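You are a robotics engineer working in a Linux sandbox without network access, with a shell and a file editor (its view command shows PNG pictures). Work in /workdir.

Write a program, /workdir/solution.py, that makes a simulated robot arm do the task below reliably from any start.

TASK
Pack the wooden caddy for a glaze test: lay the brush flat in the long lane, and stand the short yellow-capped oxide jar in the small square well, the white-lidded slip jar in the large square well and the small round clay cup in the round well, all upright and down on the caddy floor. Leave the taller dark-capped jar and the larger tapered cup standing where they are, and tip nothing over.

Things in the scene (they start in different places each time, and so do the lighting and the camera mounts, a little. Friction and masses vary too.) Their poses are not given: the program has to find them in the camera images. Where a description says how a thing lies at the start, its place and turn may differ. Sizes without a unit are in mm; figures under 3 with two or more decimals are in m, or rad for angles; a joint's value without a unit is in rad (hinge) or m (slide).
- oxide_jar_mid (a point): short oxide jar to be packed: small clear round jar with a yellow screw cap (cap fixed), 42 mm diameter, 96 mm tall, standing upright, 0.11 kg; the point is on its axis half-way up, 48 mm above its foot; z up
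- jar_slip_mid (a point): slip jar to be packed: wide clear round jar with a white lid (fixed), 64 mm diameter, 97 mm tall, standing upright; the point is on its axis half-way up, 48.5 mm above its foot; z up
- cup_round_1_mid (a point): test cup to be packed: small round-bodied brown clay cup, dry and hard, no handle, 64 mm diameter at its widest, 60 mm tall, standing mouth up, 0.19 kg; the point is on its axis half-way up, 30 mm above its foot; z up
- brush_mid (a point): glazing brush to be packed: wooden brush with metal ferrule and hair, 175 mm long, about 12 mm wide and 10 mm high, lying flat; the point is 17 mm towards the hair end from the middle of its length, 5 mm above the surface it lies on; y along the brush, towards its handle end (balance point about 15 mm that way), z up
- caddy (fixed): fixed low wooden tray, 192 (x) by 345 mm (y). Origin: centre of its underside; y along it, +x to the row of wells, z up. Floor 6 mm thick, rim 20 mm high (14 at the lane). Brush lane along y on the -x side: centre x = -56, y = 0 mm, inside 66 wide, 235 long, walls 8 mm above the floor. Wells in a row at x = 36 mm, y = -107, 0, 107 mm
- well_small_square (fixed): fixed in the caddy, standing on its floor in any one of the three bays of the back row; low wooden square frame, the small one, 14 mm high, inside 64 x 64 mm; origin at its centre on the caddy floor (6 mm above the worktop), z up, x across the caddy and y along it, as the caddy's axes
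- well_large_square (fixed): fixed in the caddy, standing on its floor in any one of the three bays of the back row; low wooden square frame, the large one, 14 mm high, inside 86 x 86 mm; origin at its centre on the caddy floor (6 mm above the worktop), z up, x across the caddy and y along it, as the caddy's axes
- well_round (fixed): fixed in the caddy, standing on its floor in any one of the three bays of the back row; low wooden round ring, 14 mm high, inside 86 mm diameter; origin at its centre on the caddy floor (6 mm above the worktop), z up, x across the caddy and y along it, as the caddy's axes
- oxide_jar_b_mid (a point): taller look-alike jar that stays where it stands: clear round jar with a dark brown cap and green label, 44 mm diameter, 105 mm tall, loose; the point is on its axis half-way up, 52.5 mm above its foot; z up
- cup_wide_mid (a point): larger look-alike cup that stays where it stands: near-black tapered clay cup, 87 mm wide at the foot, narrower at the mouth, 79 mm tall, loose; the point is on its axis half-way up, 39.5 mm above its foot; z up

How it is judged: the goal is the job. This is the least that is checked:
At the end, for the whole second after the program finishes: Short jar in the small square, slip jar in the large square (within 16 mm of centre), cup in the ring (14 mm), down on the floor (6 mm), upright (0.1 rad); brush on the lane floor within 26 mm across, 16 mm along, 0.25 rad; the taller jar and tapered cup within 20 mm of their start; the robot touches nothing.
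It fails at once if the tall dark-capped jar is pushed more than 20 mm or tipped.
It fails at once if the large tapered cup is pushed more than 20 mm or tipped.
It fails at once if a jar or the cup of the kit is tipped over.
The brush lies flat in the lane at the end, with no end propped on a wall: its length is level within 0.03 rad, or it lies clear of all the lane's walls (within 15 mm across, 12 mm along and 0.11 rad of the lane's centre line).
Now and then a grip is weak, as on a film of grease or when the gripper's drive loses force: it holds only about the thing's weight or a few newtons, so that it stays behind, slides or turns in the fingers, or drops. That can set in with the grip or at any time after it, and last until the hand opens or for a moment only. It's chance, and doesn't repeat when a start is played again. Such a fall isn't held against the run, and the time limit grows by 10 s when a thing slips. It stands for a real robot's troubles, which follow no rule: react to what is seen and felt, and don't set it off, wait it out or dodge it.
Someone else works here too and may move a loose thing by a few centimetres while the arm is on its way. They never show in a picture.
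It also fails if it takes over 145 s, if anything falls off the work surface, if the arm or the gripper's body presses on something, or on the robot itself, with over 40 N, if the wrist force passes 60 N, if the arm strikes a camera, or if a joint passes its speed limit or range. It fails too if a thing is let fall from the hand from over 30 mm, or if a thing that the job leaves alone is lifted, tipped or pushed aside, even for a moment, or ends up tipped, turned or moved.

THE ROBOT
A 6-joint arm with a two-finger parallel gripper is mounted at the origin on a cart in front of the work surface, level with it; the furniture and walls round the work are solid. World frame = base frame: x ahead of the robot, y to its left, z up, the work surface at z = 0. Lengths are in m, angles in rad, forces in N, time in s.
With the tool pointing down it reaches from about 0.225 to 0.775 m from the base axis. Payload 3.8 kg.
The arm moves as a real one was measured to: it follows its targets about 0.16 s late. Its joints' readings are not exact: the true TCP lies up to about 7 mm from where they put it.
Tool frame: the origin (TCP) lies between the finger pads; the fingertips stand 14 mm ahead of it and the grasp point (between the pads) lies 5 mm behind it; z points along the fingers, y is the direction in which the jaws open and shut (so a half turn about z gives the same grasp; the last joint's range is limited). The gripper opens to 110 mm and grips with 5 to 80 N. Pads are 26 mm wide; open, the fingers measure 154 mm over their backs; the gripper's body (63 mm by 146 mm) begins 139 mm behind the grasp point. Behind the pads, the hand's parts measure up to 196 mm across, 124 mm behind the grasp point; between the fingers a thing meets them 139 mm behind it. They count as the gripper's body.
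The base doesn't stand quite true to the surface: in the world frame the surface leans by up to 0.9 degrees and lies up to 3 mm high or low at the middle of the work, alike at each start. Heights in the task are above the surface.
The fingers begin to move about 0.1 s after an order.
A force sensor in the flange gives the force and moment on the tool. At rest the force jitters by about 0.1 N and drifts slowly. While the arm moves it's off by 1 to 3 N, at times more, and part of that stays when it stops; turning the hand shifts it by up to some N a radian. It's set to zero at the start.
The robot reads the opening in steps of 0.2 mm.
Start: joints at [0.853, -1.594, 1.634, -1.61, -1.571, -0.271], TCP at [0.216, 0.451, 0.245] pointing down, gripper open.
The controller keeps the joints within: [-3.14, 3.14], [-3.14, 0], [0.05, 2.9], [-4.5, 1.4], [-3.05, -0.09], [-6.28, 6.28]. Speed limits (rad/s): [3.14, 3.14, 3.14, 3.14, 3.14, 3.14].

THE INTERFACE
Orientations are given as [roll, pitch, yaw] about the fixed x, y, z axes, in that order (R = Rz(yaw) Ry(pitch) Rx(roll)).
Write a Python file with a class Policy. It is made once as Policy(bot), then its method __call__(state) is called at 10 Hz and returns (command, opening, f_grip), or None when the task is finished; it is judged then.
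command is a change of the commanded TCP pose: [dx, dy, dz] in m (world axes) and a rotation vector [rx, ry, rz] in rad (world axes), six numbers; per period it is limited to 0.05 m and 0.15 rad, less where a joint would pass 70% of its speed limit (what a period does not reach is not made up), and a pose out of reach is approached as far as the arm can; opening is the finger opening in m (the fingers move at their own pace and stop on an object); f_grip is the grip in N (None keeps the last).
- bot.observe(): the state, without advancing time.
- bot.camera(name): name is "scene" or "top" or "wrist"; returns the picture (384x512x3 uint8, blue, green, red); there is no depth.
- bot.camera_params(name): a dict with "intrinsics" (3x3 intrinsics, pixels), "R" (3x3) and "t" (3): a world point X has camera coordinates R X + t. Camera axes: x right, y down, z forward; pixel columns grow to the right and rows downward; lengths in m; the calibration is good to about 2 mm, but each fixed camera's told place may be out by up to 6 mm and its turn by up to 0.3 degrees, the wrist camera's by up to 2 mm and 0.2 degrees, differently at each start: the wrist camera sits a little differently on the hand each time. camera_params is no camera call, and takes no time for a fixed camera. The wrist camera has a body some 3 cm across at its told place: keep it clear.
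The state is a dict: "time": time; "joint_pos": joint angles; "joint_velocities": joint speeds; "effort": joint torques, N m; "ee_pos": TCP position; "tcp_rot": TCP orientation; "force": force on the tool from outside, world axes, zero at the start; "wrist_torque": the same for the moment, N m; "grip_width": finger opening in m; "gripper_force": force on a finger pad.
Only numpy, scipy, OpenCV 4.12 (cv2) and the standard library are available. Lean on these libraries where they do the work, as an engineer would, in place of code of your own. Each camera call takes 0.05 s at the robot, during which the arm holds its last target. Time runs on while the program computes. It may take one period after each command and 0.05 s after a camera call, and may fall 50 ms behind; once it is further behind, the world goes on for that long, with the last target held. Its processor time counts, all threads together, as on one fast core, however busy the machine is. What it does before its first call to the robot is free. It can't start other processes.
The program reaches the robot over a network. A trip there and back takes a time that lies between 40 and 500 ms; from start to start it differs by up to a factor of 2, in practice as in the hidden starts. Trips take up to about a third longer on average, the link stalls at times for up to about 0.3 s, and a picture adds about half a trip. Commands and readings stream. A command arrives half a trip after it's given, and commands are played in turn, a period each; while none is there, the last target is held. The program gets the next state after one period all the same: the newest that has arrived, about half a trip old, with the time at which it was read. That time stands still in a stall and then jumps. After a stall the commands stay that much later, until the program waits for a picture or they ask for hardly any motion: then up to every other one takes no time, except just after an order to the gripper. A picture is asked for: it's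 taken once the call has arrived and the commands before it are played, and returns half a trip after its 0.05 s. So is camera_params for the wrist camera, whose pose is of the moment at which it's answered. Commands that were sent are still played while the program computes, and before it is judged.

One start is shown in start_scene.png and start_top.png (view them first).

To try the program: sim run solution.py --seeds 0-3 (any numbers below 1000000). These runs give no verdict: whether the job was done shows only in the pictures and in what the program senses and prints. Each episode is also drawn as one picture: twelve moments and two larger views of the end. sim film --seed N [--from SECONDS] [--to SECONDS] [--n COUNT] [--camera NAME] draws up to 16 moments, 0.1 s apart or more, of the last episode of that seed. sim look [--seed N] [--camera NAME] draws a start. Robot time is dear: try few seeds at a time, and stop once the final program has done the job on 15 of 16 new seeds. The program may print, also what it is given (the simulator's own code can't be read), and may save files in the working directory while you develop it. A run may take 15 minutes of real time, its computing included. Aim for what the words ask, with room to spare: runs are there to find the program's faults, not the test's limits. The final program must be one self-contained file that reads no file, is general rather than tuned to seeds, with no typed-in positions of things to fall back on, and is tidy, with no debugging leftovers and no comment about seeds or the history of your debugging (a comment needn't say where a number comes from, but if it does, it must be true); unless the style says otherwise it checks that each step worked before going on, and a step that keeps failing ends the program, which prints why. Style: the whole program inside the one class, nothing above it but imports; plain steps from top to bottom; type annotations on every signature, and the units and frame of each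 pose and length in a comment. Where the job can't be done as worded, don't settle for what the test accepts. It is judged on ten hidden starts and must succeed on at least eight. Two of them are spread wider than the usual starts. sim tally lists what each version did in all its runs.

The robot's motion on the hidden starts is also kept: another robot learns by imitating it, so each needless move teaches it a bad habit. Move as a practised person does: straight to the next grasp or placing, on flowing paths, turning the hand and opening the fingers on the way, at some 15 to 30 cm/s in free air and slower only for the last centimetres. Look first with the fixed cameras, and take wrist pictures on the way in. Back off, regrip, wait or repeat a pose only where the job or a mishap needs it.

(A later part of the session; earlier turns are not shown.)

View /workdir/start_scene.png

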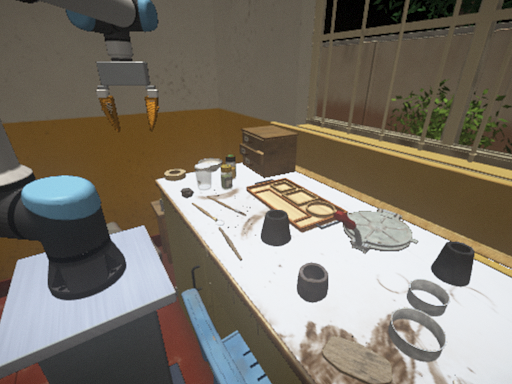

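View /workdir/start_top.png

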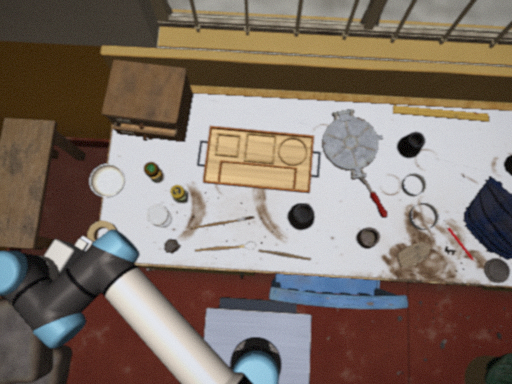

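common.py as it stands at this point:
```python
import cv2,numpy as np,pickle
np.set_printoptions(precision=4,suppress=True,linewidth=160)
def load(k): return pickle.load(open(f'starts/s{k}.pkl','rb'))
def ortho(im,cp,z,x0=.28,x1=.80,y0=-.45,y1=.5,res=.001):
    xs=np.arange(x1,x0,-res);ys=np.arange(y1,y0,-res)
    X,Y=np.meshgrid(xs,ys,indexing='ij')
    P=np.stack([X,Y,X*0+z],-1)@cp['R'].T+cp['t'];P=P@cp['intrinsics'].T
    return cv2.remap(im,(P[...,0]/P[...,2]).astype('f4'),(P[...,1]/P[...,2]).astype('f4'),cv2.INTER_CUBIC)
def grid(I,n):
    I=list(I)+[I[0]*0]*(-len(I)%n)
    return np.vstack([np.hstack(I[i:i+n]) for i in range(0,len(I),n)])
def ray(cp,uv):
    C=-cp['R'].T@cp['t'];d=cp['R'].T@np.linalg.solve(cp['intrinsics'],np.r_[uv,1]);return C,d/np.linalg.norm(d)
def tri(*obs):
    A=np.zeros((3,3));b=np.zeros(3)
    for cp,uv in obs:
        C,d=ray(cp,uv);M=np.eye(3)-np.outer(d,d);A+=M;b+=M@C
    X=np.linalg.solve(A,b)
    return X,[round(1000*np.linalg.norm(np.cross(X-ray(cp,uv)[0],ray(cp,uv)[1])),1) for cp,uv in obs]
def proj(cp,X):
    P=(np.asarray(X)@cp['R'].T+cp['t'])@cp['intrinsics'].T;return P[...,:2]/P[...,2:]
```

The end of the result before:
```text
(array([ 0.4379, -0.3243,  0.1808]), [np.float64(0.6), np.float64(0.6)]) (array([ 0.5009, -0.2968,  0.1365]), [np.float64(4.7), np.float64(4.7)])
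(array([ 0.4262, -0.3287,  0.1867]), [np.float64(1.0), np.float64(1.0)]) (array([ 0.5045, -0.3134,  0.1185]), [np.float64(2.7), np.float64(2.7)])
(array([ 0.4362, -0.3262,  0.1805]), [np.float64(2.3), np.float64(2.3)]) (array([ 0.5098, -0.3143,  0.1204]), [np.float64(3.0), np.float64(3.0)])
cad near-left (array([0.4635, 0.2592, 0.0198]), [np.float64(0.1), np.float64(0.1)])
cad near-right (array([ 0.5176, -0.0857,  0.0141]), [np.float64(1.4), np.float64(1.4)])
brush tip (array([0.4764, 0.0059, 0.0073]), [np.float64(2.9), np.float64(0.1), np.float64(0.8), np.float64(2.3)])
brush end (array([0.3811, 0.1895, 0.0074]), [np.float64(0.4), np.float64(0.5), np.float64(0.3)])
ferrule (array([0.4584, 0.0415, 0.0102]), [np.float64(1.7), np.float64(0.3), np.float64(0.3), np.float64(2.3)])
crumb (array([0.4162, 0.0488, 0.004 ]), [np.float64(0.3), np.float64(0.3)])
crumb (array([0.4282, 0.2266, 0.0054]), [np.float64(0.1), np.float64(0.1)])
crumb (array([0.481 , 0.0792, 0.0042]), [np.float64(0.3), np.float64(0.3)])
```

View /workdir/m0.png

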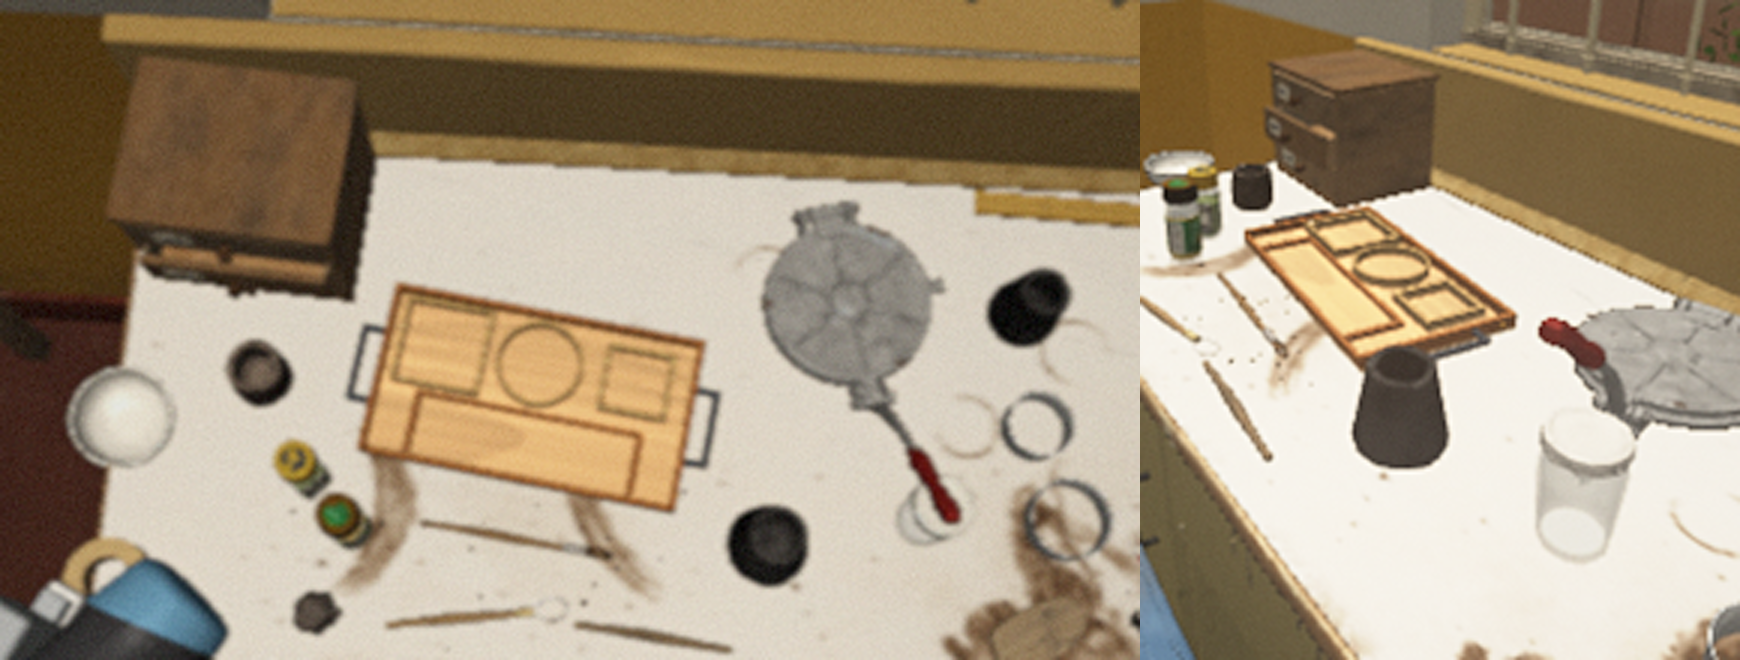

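```bash
cd /workdir; cat > probe3.py <<'E'
import numpy as np, cv2, pickle, os, time
np.set_printoptions(precision=4,suppress=True,linewidth=160)
class Policy:
    def __init__(s,bot):
        s.bot=bot; s.g=s.run(); s.log=[]; s.o=0.11
    def __call__(s,st):
        s.st=st; s.log.append(st)
        return next(s.g,None)
    def move(s,p,yaw):
        p=np.array(p); n=int(max(np.linalg.norm(p-s.p)/0.02,abs(yaw-s.yaw)/0.08))+4
        p0,y0=s.p.copy(),s.yaw
        for i in range(1,n+1):
            u=i/n;u=u*u*(3-2*u)
            q=p0+(p-p0)*u; y=y0+(yaw-y0)*u
            c=np.r_[q-s.p,0,0,y-s.yaw]; s.p,s.yaw=q,y
            yield c,s.o,20
    def touch(s,verbose):
        for i in range(4): yield np.zeros(6),s.o,20
        f0=s.st['force'][2];rows=[]
        for i in range(40):
            rows.append((s.st['time'],s.p[2]*1e3,s.st['ee_pos'][2]*1e3,s.st['force'][2]-f0))
            if s.st['force'][2]-f0>5: break
            s.p=s.p-[0,0,.001]; yield np.r_[0,0,-.001,0,0,0],s.o,20
        for i in range(4):
            yield np.zeros(6),s.o,20
            rows.append((s.st['time'],s.p[2]*1e3,s.st['ee_pos'][2]*1e3,s.st['force'][2]-f0))
        print('touch',s.p[:2]);print(np.round(rows[-(14 if verbose else 8):],2))
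    def run(s):
        b=s.bot; d={'st':s.st,'w':[]}
        d['wrist']=(b.camera('wrist'),b.camera_params('wrist'))
        s.p=s.st['ee_pos'].copy(); s.yaw=s.st['tcp_rot'][2]
        for k,(p,y) in enumerate([((0.48,0.13),-3.14),((0.385,0.05),-3.14),((0.49,-0.17),-3.14)]):
            yield from s.move((*p,.16),y)
            t0=s.st;im=b.camera('wrist');o=b.observe()
            for i in range(5): yield np.zeros(6),s.o,20
            im2=b.camera('wrist');cp=b.camera_params('wrist')
            d['w'].append((im,o,t0,im2,cp,b.observe()))
            if k==0:
                s.o=0.03
                for i in range(10):
                    yield np.zeros(6),s.o,20
                    print(round(s.st['time'],2),round(s.st['grip_width'],4),end='; ')
            yield from s.move((*p,.027),y)
            yield from s.touch(k==0)
            yield from s.move((*p,.16),y)
        d['log']=s.log
        pickle.dump(d,open(f'data/t{int(time.time()*1000)%100000}.pkl','wb'))
E
sim run probe3.py --seeds 2
```

```text
seed 2: ran (22.67 s)
  peaks (forces smoothed over 0.04 s; joint_speed as a share of its limit): {'wrist_N': 54.43, 'joint_speed': 0.19}; upsets: ['oxide_jar was moved 19 mm at 11.2 s']
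  printed:
    3.65 0.11; 3.75 0.1031; 3.86 0.0644; 3.95 0.0361; 4.06 0.0306; 4.15 0.0301; 4.25 0.03; 4.35 0.03; 4.45 0.03; 4.55 0.03; touch [0.48 0.13]
    [[ 6.25 24.   26.19  0.16]
     [ 6.35 23.   25.27  0.2 ]
     [ 6.45 22.   24.3   0.42]
     [ 6.56 21.   23.22 -0.09]
     [ 6.64 20.   22.38  0.06]
     [ 6.75 19.   21.3  -0.02]
     [ 6.86 18.   20.23  0.39]
     [ 6.96 17.   19.22  0.31]
     [ 7.05 16.   18.29  0.52]
     [ 7.15 15.   17.56 11.06]
     [ 7.25 15.   17.01 22.27]
     [ 7.34 15.   16.65 31.03]
     [ 7.46 15.   16.53 34.72]
     [ 7.55 15.   16.5  35.34]]
    touch [0.385 0.05 ]
    [[12.81 18.   20.12  0.13]
     [12.91 17.   19.13 -0.32]
     [13.01 16.   18.14  1.76]
     [13.11 15.   17.43 14.71]
     [13.21 15.   16.81 29.64]
     [13.31 15.   16.42 40.79]
     [13.41 15.   16.32 44.22]
     [13.52 15.   16.29 45.34]]
    touch [ 0.49 -0.17]
    [[19.49 17.   20.27 -0.38]
     [19.59 16.   19.3  -0.08]
     [19.69 15.   18.33  3.01]
     [19.79 14.   17.72 13.89]
     [19.89 14.   17.19 24.84]
     [20.   14.   16.67 38.36]
     [20.09 14.   16.38 46.95]
     [20.19 14.   16.31 49.41]]
seed 2 drawn, picture: /workdir/pics/film_28_2.png
1 run
```

```bash
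cd /workdir; python3 - <<'E'
s=open('probe3.py').read()
s=s.replace("if s.st['force'][2]-f0>5: break","if s.st['force'][2]-f0>2.5: break").replace("[0,0,.001]; yield np.r_[0,0,-.001,","[0,0,.0005]; yield np.r_[0,0,-.0005,").replace("range(40)","range(30)")
s=s.replace("""        for i in range(4):
            yield np.zeros(6),s.o,20
            rows.append((s.st['time'],s.p[2]*1e3,s.st['ee_pos'][2]*1e3,s.st['force'][2]-f0))
""","").replace("14 if verbose else 8","2").replace("range(10)","range(1)")
s=s.replace("[((0.48,0.13),-3.14),((0.385,0.05),-3.14),((0.49,-0.17),-3.14)]","PTS").replace("(*p,.027)","(*p,.025)")
open('probe4.py','w').write("PTS=[((0.40,0.30),-2.6),((0.47,0.08),-1.57),((0.40,-0.27),-3.14)]\n"+s)
open('probe5.py','w').write("PTS=[((0.58,0.33),-2.6),((0.745,0.1),-3.14),((0.42,0.0),-1.57)]\n"+s.replace("(*p,.16)","(*p,.22)"))
E
python3 -c "
from common import *
I=[]
for k in range(24):
  d=load(k);im=ortho(*d['top'],0.0,res=.002)
  for x,y in [(.4,.3),(.47,.08),(.4,-.27)]: cv2.circle(im,(int((.5-y)/.002),int((.8-x)/.002)),18,(0,0,255),1)
  I.append(cv2.putText(im,str(k),(5,25),0,1,(0,255,255),2))
cv2.imwrite('m0.png',grid(I,4))"
```

View /workdir/m0.png

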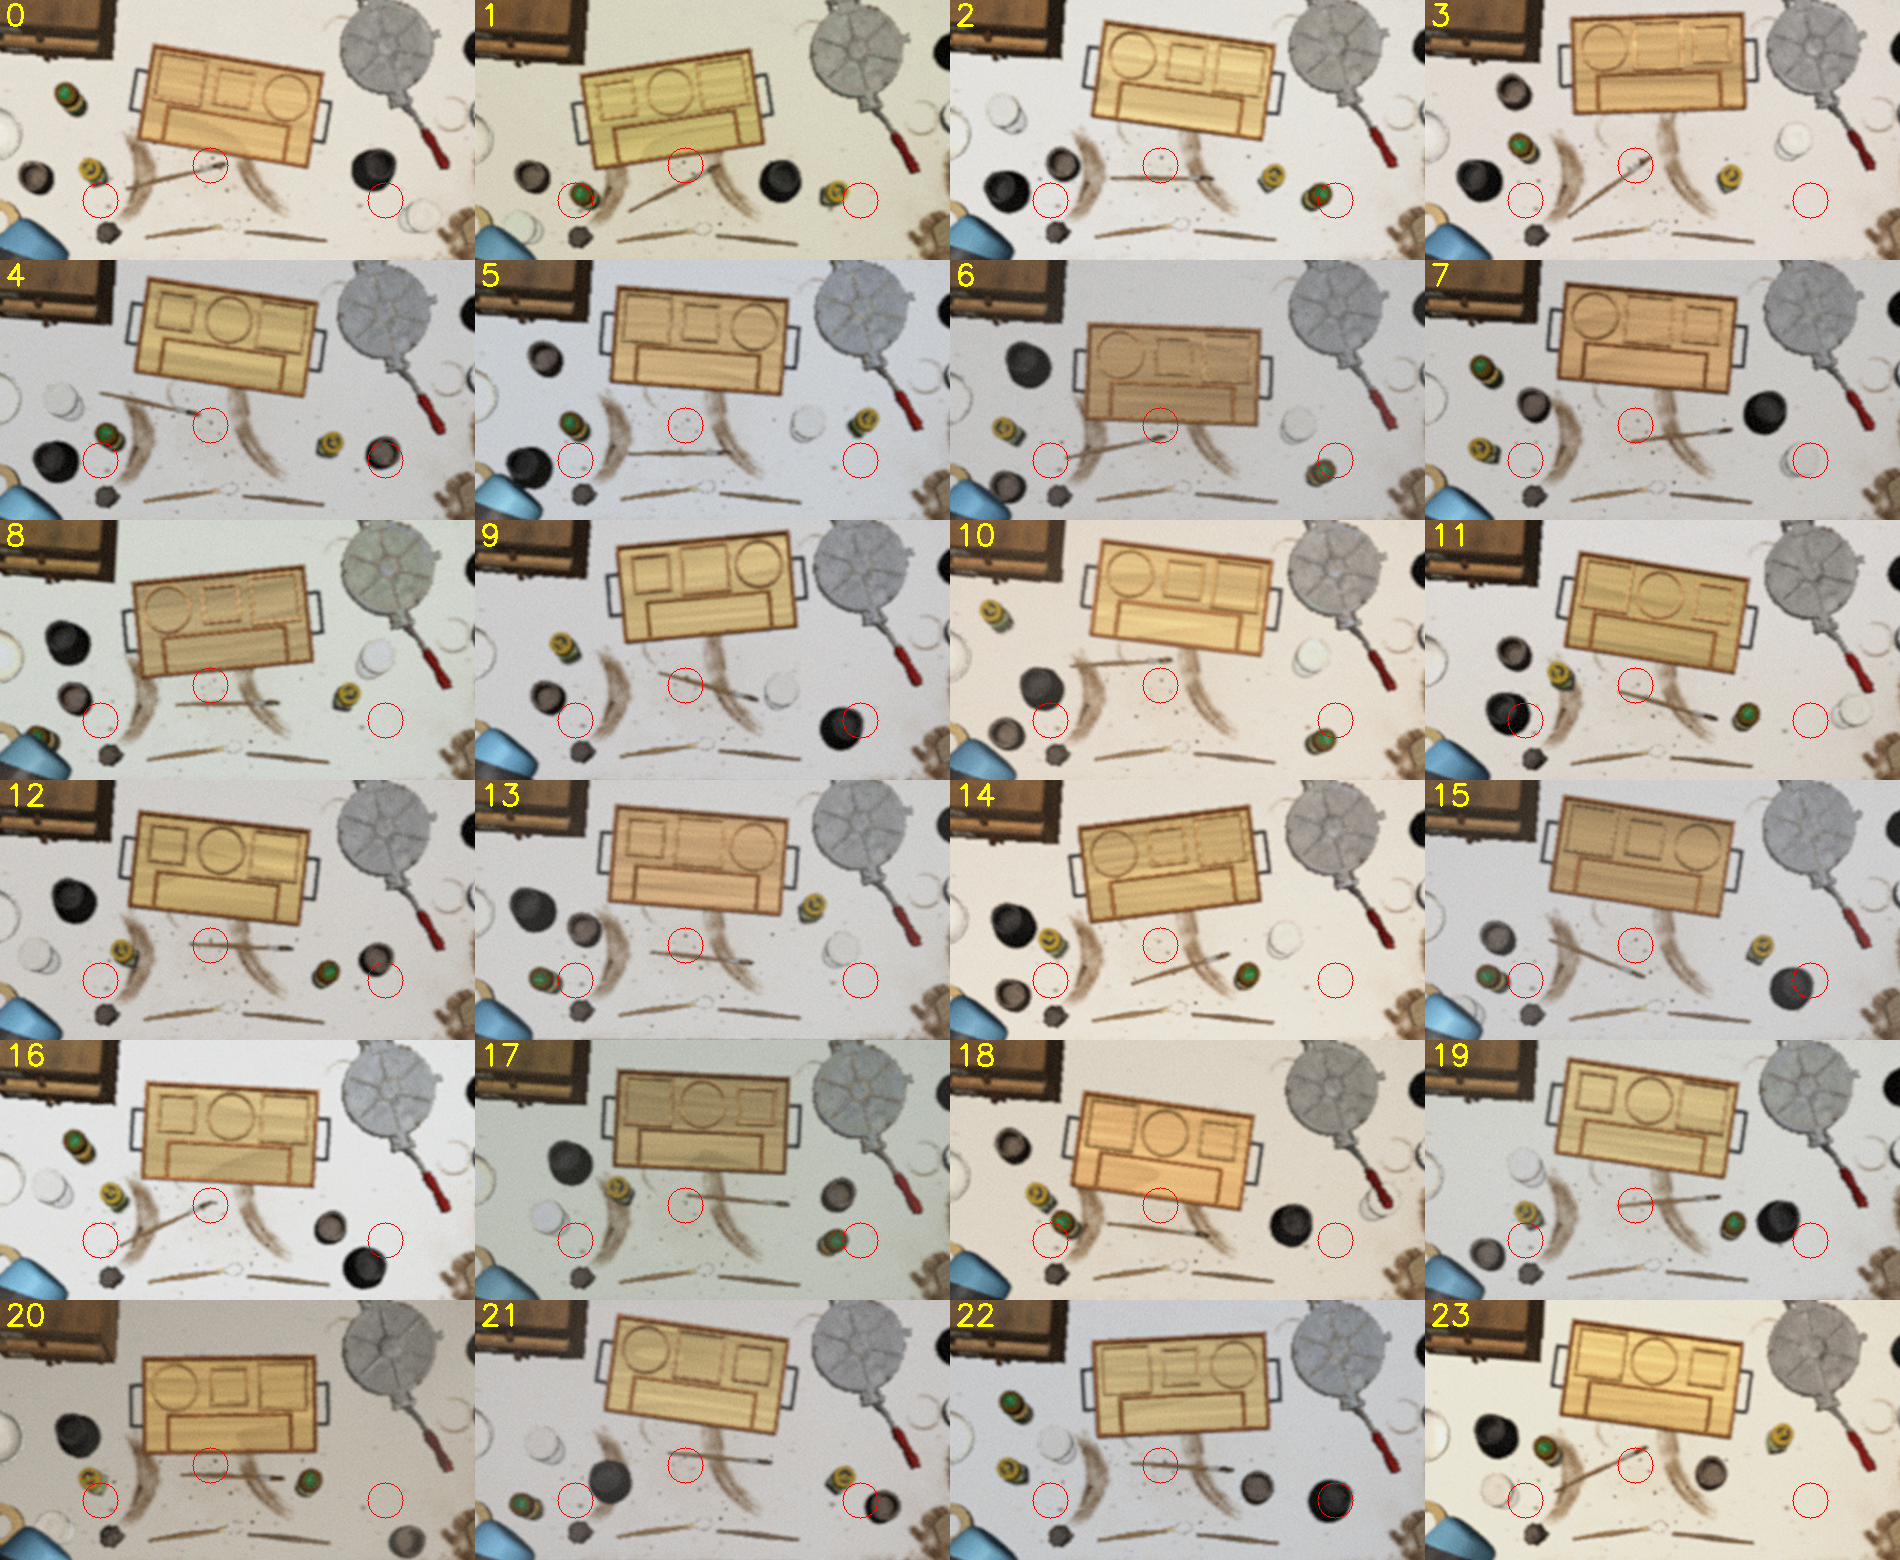

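```bash
cd /workdir; sed -i '1s/.*/PTS=[((0.39,0.28),-2.6),((0.47,0.08),-1.57),((0.36,-0.22),-1.57)]/' probe4.py; sed -i '1s/.*/PTS=[((0.51,0.37),-3.14),((0.71,0.05),-3.14),((0.41,0.0),-1.57)]/' probe5.py; sim run probe4.py --seeds 5; sim run probe5.py --seeds 6
```

```text
seed 5: ran (21.93 s)
  peaks (forces smoothed over 0.04 s; joint_speed as a share of its limit): {'wrist_N': 12.46, 'joint_speed': 0.44}
  printed:
    2.94 0.11; touch [0.39 0.28]
    [[ 5.84 17.5  18.56  0.2 ]
     [ 5.94 17.   18.16  4.19]]
    touch [0.47 0.08]
    [[12.6  17.   18.14  1.66]
     [12.7  16.5  17.79  6.52]]
    touch [ 0.36 -0.22]
    [[19.37 18.   19.06  1.13]
     [19.47 17.5  18.6   3.74]]
seed 5 drawn, picture: /workdir/pics/film_29_5.png
1 run
seed 6: ran (25.57 s)
  peaks (forces smoothed over 0.04 s; joint_speed as a share of its limit): {'wrist_N': 14.83, 'joint_speed': 0.36}
  printed:
    3.38 0.11; touch [0.51 0.37]
    [[ 6.58 17.5  18.63 -0.05]
     [ 6.68 17.   18.31  3.65]]
    touch [0.71 0.05]
    [[14.49 17.   18.42  1.5 ]
     [14.59 16.5  18.1   4.51]]
    touch [0.41 0.  ]
    [[22.68 17.   18.29  0.96]
     [22.78 16.5  17.87  6.53]]
seed 6 drawn, picture: /workdir/pics/film_30_6.png
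1 run
```

```bash
cd /workdir; cat > an.py <<'E'
from common import *
import glob
from scipy.optimize import least_squares
from scipy.spatial.transform import Rotation as Ro
for f in glob.glob('data/t*.pkl'):
  d=pickle.load(open(f,'rb'))
  for im,o,t0,im2,cp,o2 in d['w']:
    g=cv2.cvtColor(im2,6);m=np.zeros_like(g);m[:200]=1
    p=cv2.goodFeaturesToTrack(g,200,.02,6,mask=m);q,ok,_=cv2.calcOpticalFlowPyrLK(g,cv2.cvtColor(im,6),p,None)
    p=p[ok>0];q=q[ok>0]
    X=[]
    for uv in p:
      C,r=ray(cp,uv);X.append(C+r*(0.015-C[2])/r[2])
    X=np.array(X);e=o2['ee_pos']
    r=least_squares(lambda a:(proj(cp,Ro.from_rotvec([0,0,-a[3]]).apply(X-e-a[:3])+e)-q).ravel(),np.zeros(4),loss='cauchy',f_scale=.3)
    print('pic',r.x*1e3,'after',(o['ee_pos']-e)*1e3,'before',(t0['ee_pos']-e)*1e3,'dt',round(o['time']-t0['time'],3))
E
python3 an.py
python3 -c "
from common import *
w0=pickle.load(open('data/w0.pkl','rb'))['w'];w1=pickle.load(open('data/w1.pkl','rb'))['w']
c=lambda im,u,v,r=55:cv2.resize(cv2.getRectSubPix(im,(2*r,2*r),(u,v)),(480,480),interpolation=cv2.INTER_CUBIC)
I=[c(w0[0][0],195,103),c(w0[0][0],130,190),c(w0[3][0],258,238),c(w1[0][0],178,128),c(load(15)['wrist'][0],475,160),c(load(15)['wrist'][0],360,180),c(load(6)['wrist'][0],465,155),c(load(11)['wrist'][0],440,190)]
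cv2.imwrite('m0.png',grid(I,4))
cv2.imwrite('m1.png',ortho(w1[2][0],w1[2][1],.0244,.48,.76,-.15,.3,.00025))
"
```

View /workdir/m0.png

View /workdir/m1.png

```text
pic [-4.7337  4.5349  2.2679 16.2832] after [-2.1613  2.1248  1.0115] before [-10.2606  10.3321   5.1076] dt 0.167
pic [ -2.6964   6.7827  -0.1672 -36.3464] after [-1.1477  2.9923 -0.0157] before [-4.9199 12.7195  0.0044] dt 0.158
pic [ 2.7631  7.1741 -0.0248  0.1444] after [ 1.3495  3.5033 -0.0124] before [ 6.3558 16.7402  0.0081] dt 0.183
pic [-7.6088  2.0219  0.6546 30.4021] after [-2.5918  0.6796  0.1625] before [-40.7352  11.4858   3.5673] dt 0.383
pic [-3.7541  5.774  -0.6129 -0.5243] after [-1.6077  2.5409 -0.0987] before [-7.3023 11.8351  0.0411] dt 0.167
pic [  5.4267   0.7373   0.4926 -27.682 ] after [2.3256 0.3587 0.1353] before [28.4156  4.5963  0.2701] dt 0.358
pic [-4.0568  4.8932  1.288  17.5913] after [-1.8629  2.2568  0.5808] before [-6.3571  7.8201  2.0321] dt 0.133
pic [ 5.6176  4.2498 -0.0304  0.2425] after [2.4297 1.88   0.1603] before [17.3996 14.2394  0.2797] dt 0.225
pic [-3.7338  7.9507 -0.4997 -0.546 ] after [-1.883   3.9748 -0.03  ] before [-5.8059 12.4108  0.0467] dt 0.125
```

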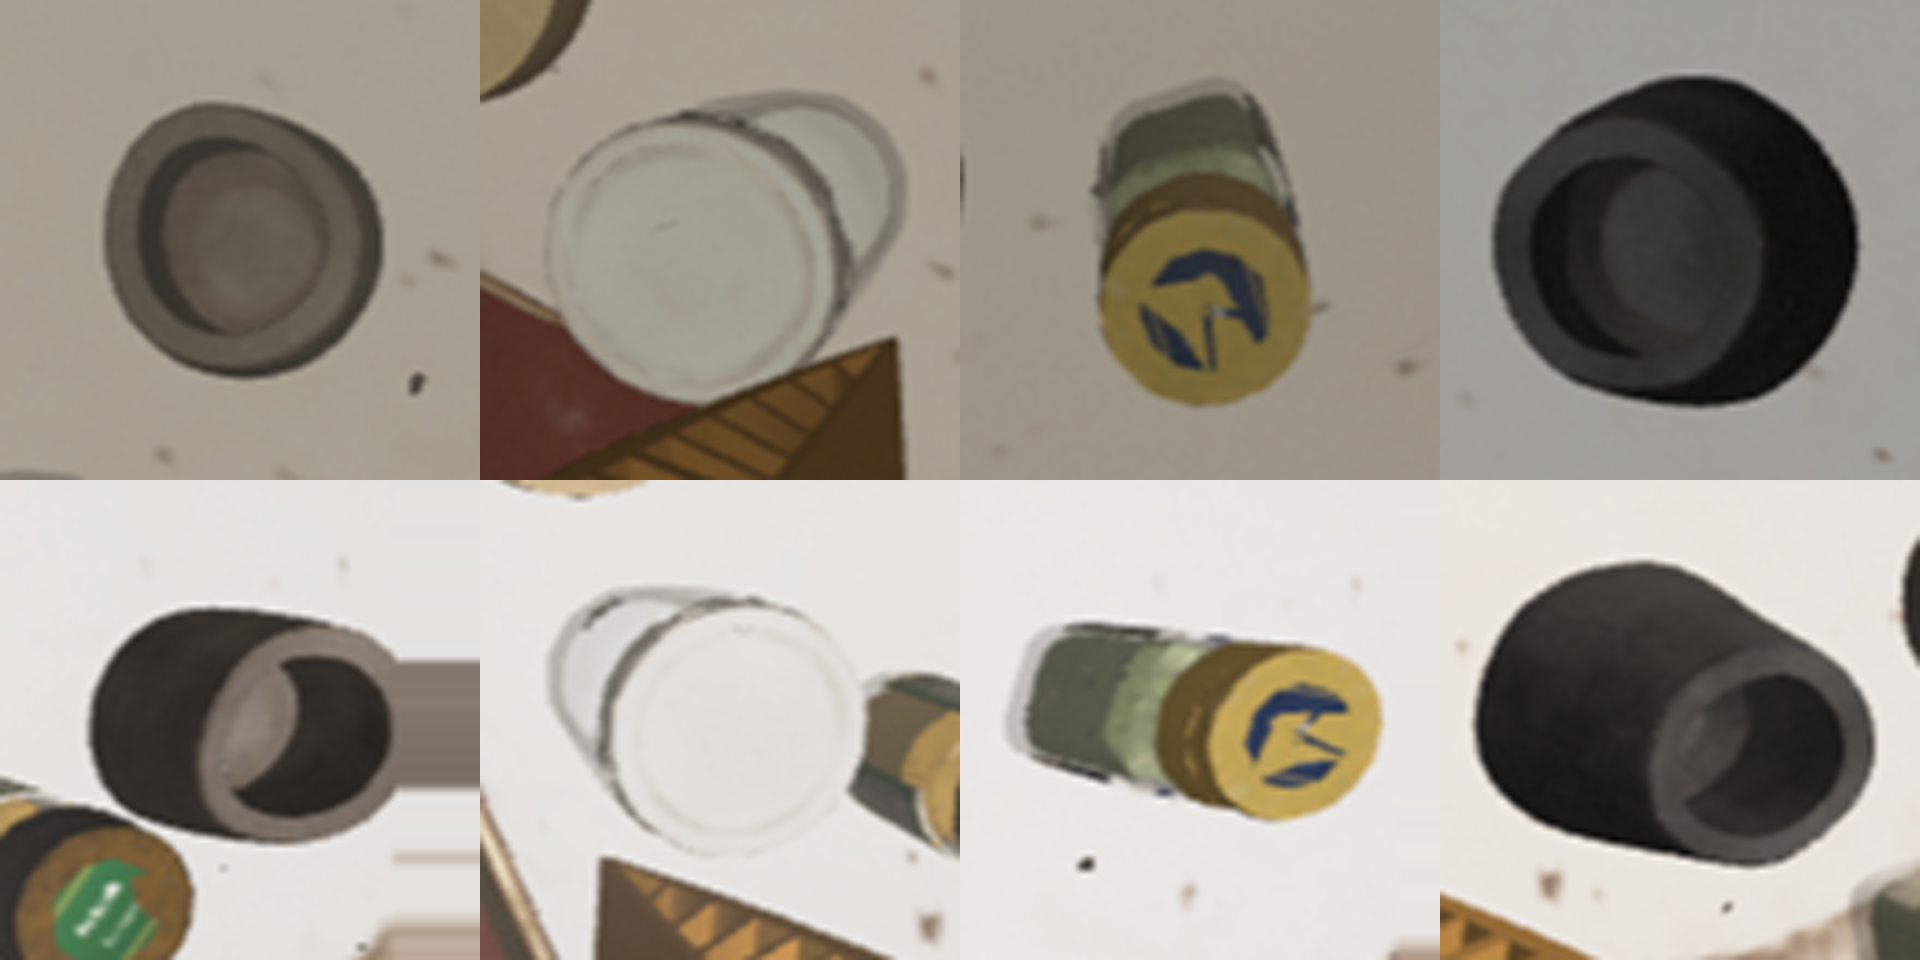

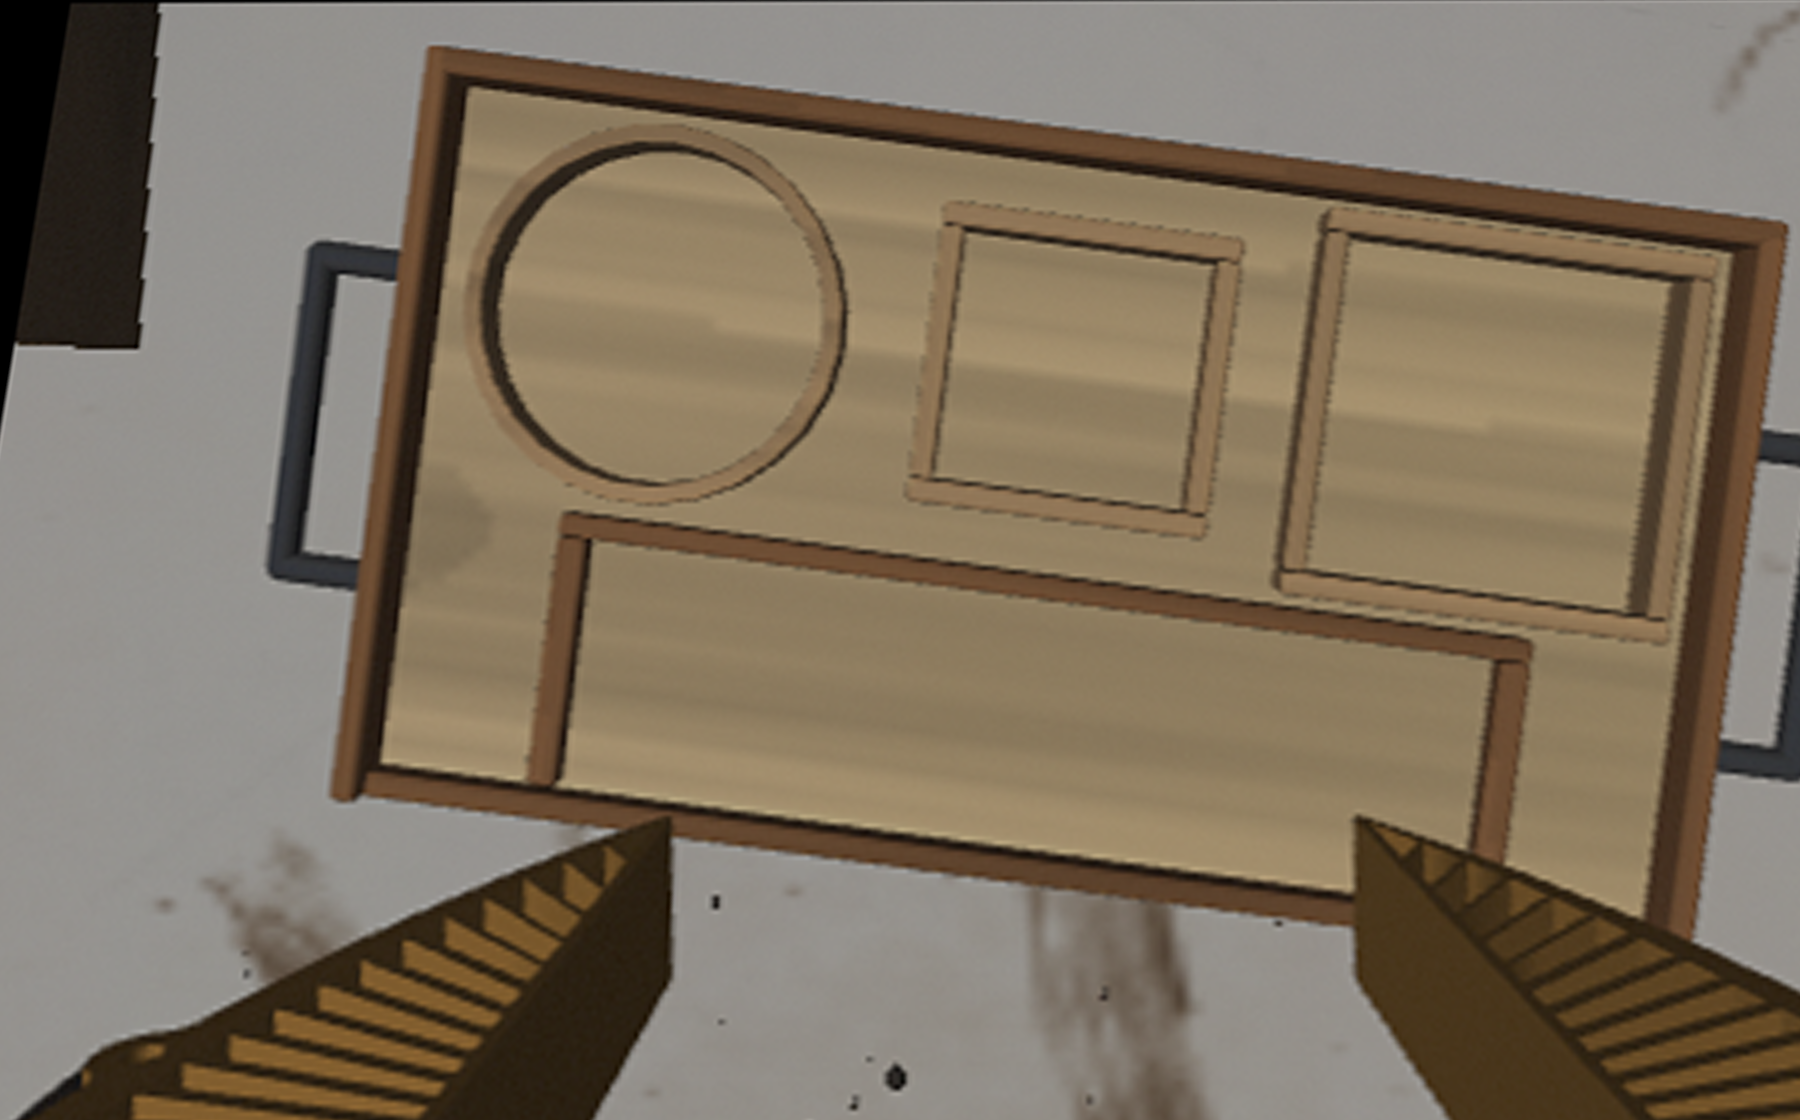

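```bash
cd /workdir; cat > an2.py <<'E'
from common import *
w0=pickle.load(open('data/w0.pkl','rb'))['w'];w1=pickle.load(open('data/w1.pkl','rb'))['w']
def norm(im):
    f=im.astype('f4');low=f.min(2);return f/np.median(f[low>=np.percentile(low,90)],axis=0)
def show(name,im,pts):
    c=cv2.blur(norm(im),(3,3));print(name,{k:np.round(c[v,u],2).tolist() for k,(u,v) in pts.items()})
show('w0-3',w0[3][0],dict(yel=(259,270),finger=(440,330),finger2=(380,280),cad=(50,150),rim=(105,170),black=(165,205),red=(390,145),table=(200,100),table2=(500,200)))
show('w0-1',w0[1][0],dict(handle=(190,187),ferrule=(260,154),hair=(285,141),stain=(280,160),brass=(236,261),tool=(320,272),cad=(200,80)))
show('w1-1',w1[1][0],dict(handle=(190,172),ferrule=(286,173),hair=(316,173),stain=(280,140),yel=(490,180)))
show('w0-0',w0[0][0],dict(cuprim=(170,103),cupin=(196,103),lid=(125,192),tape=(25,120),green=(258,205),tallcap=(283,205),lump=(217,230)))
I=[]
for im,cp,_ in (w0[1],w1[1]): I.append(ortho(im,cp,.0094,.36,.50,-.03,.22,.0002))
cv2.imwrite('m0.png',np.vstack(I))
I=[]
for k in (1,6,10,17,18,20):
    im,cp=load(k)['top'];c=ortho(norm(im),cp,.02,.2,.9,-.6,.6,.002)
    b,g,r=cv2.split(c);I.append(np.hstack([np.clip(x*255,0,255).astype('u1') for x in (c.mean(2)*.9,(r-b)/(r+.02),g/(r+.02)-.2)]))
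cv2.imwrite('m1.png',np.vstack(I[:4]))
E
python3 an2.py
```

View /workdir/m0.png

View /workdir/m1.png

```text
w0-3 {'yel': [0.4000000059604645, 0.699999988079071, 0.7799999713897705], 'finger': [0.3199999928474426, 0.5799999833106995, 0.7900000214576721], 'finger2': [0.2199999988079071, 0.30000001192092896, 0.3700000047683716], 'cad': [0.6499999761581421, 0.8199999928474426, 0.8700000047683716], 'rim': [0.20000000298023224, 0.25999999046325684, 0.3700000047683716], 'black': [0.15000000596046448, 0.15000000596046448, 0.15000000596046448], 'red': [0.36000001430511475, 0.36000001430511475, 0.6100000143051147], 'table': [1.0, 1.0, 1.0], 'table2': [0.5400000214576721, 0.6100000143051147, 0.6499999761581421]}
w0-1 {'handle': [0.41999998688697815, 0.5099999904632568, 0.6000000238418579], 'ferrule': [0.8299999833106995, 0.8199999928474426, 0.800000011920929], 'hair': [0.4300000071525574, 0.47999998927116394, 0.550000011920929], 'stain': [0.5299999713897705, 0.6000000238418579, 0.6600000262260437], 'brass': [0.7300000190734863, 0.8899999856948853, 0.9399999976158142], 'tool': [0.5099999904632568, 0.5699999928474426, 0.6100000143051147], 'cad': [0.6700000166893005, 0.8600000143051147, 0.8999999761581421]}
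w1-1 {'handle': [0.4699999988079071, 0.5699999928474426, 0.6700000166893005], 'ferrule': [0.7900000214576721, 0.7799999713897705, 0.7900000214576721], 'hair': [0.3100000023841858, 0.38999998569488525, 0.47999998927116394], 'stain': [0.6700000166893005, 0.7300000190734863, 0.7900000214576721], 'yel': [0.36000001430511475, 0.6800000071525574, 0.7699999809265137]}
w0-0 {'cuprim': [0.5, 0.5199999809265137, 0.5299999713897705], 'cupin': [0.5400000214576721, 0.5600000023841858, 0.5699999928474426], 'lid': [1.0, 1.0099999904632568, 0.9700000286102295], 'tape': [0.6299999952316284, 0.7799999713897705, 0.8399999737739563], 'green': [0.4000000059604645, 0.5699999928474426, 0.33000001311302185], 'tallcap': [0.3199999928474426, 0.4399999976158142, 0.5199999809265137], 'lump': [0.46000000834465027, 0.4699999988079071, 0.5]}
```

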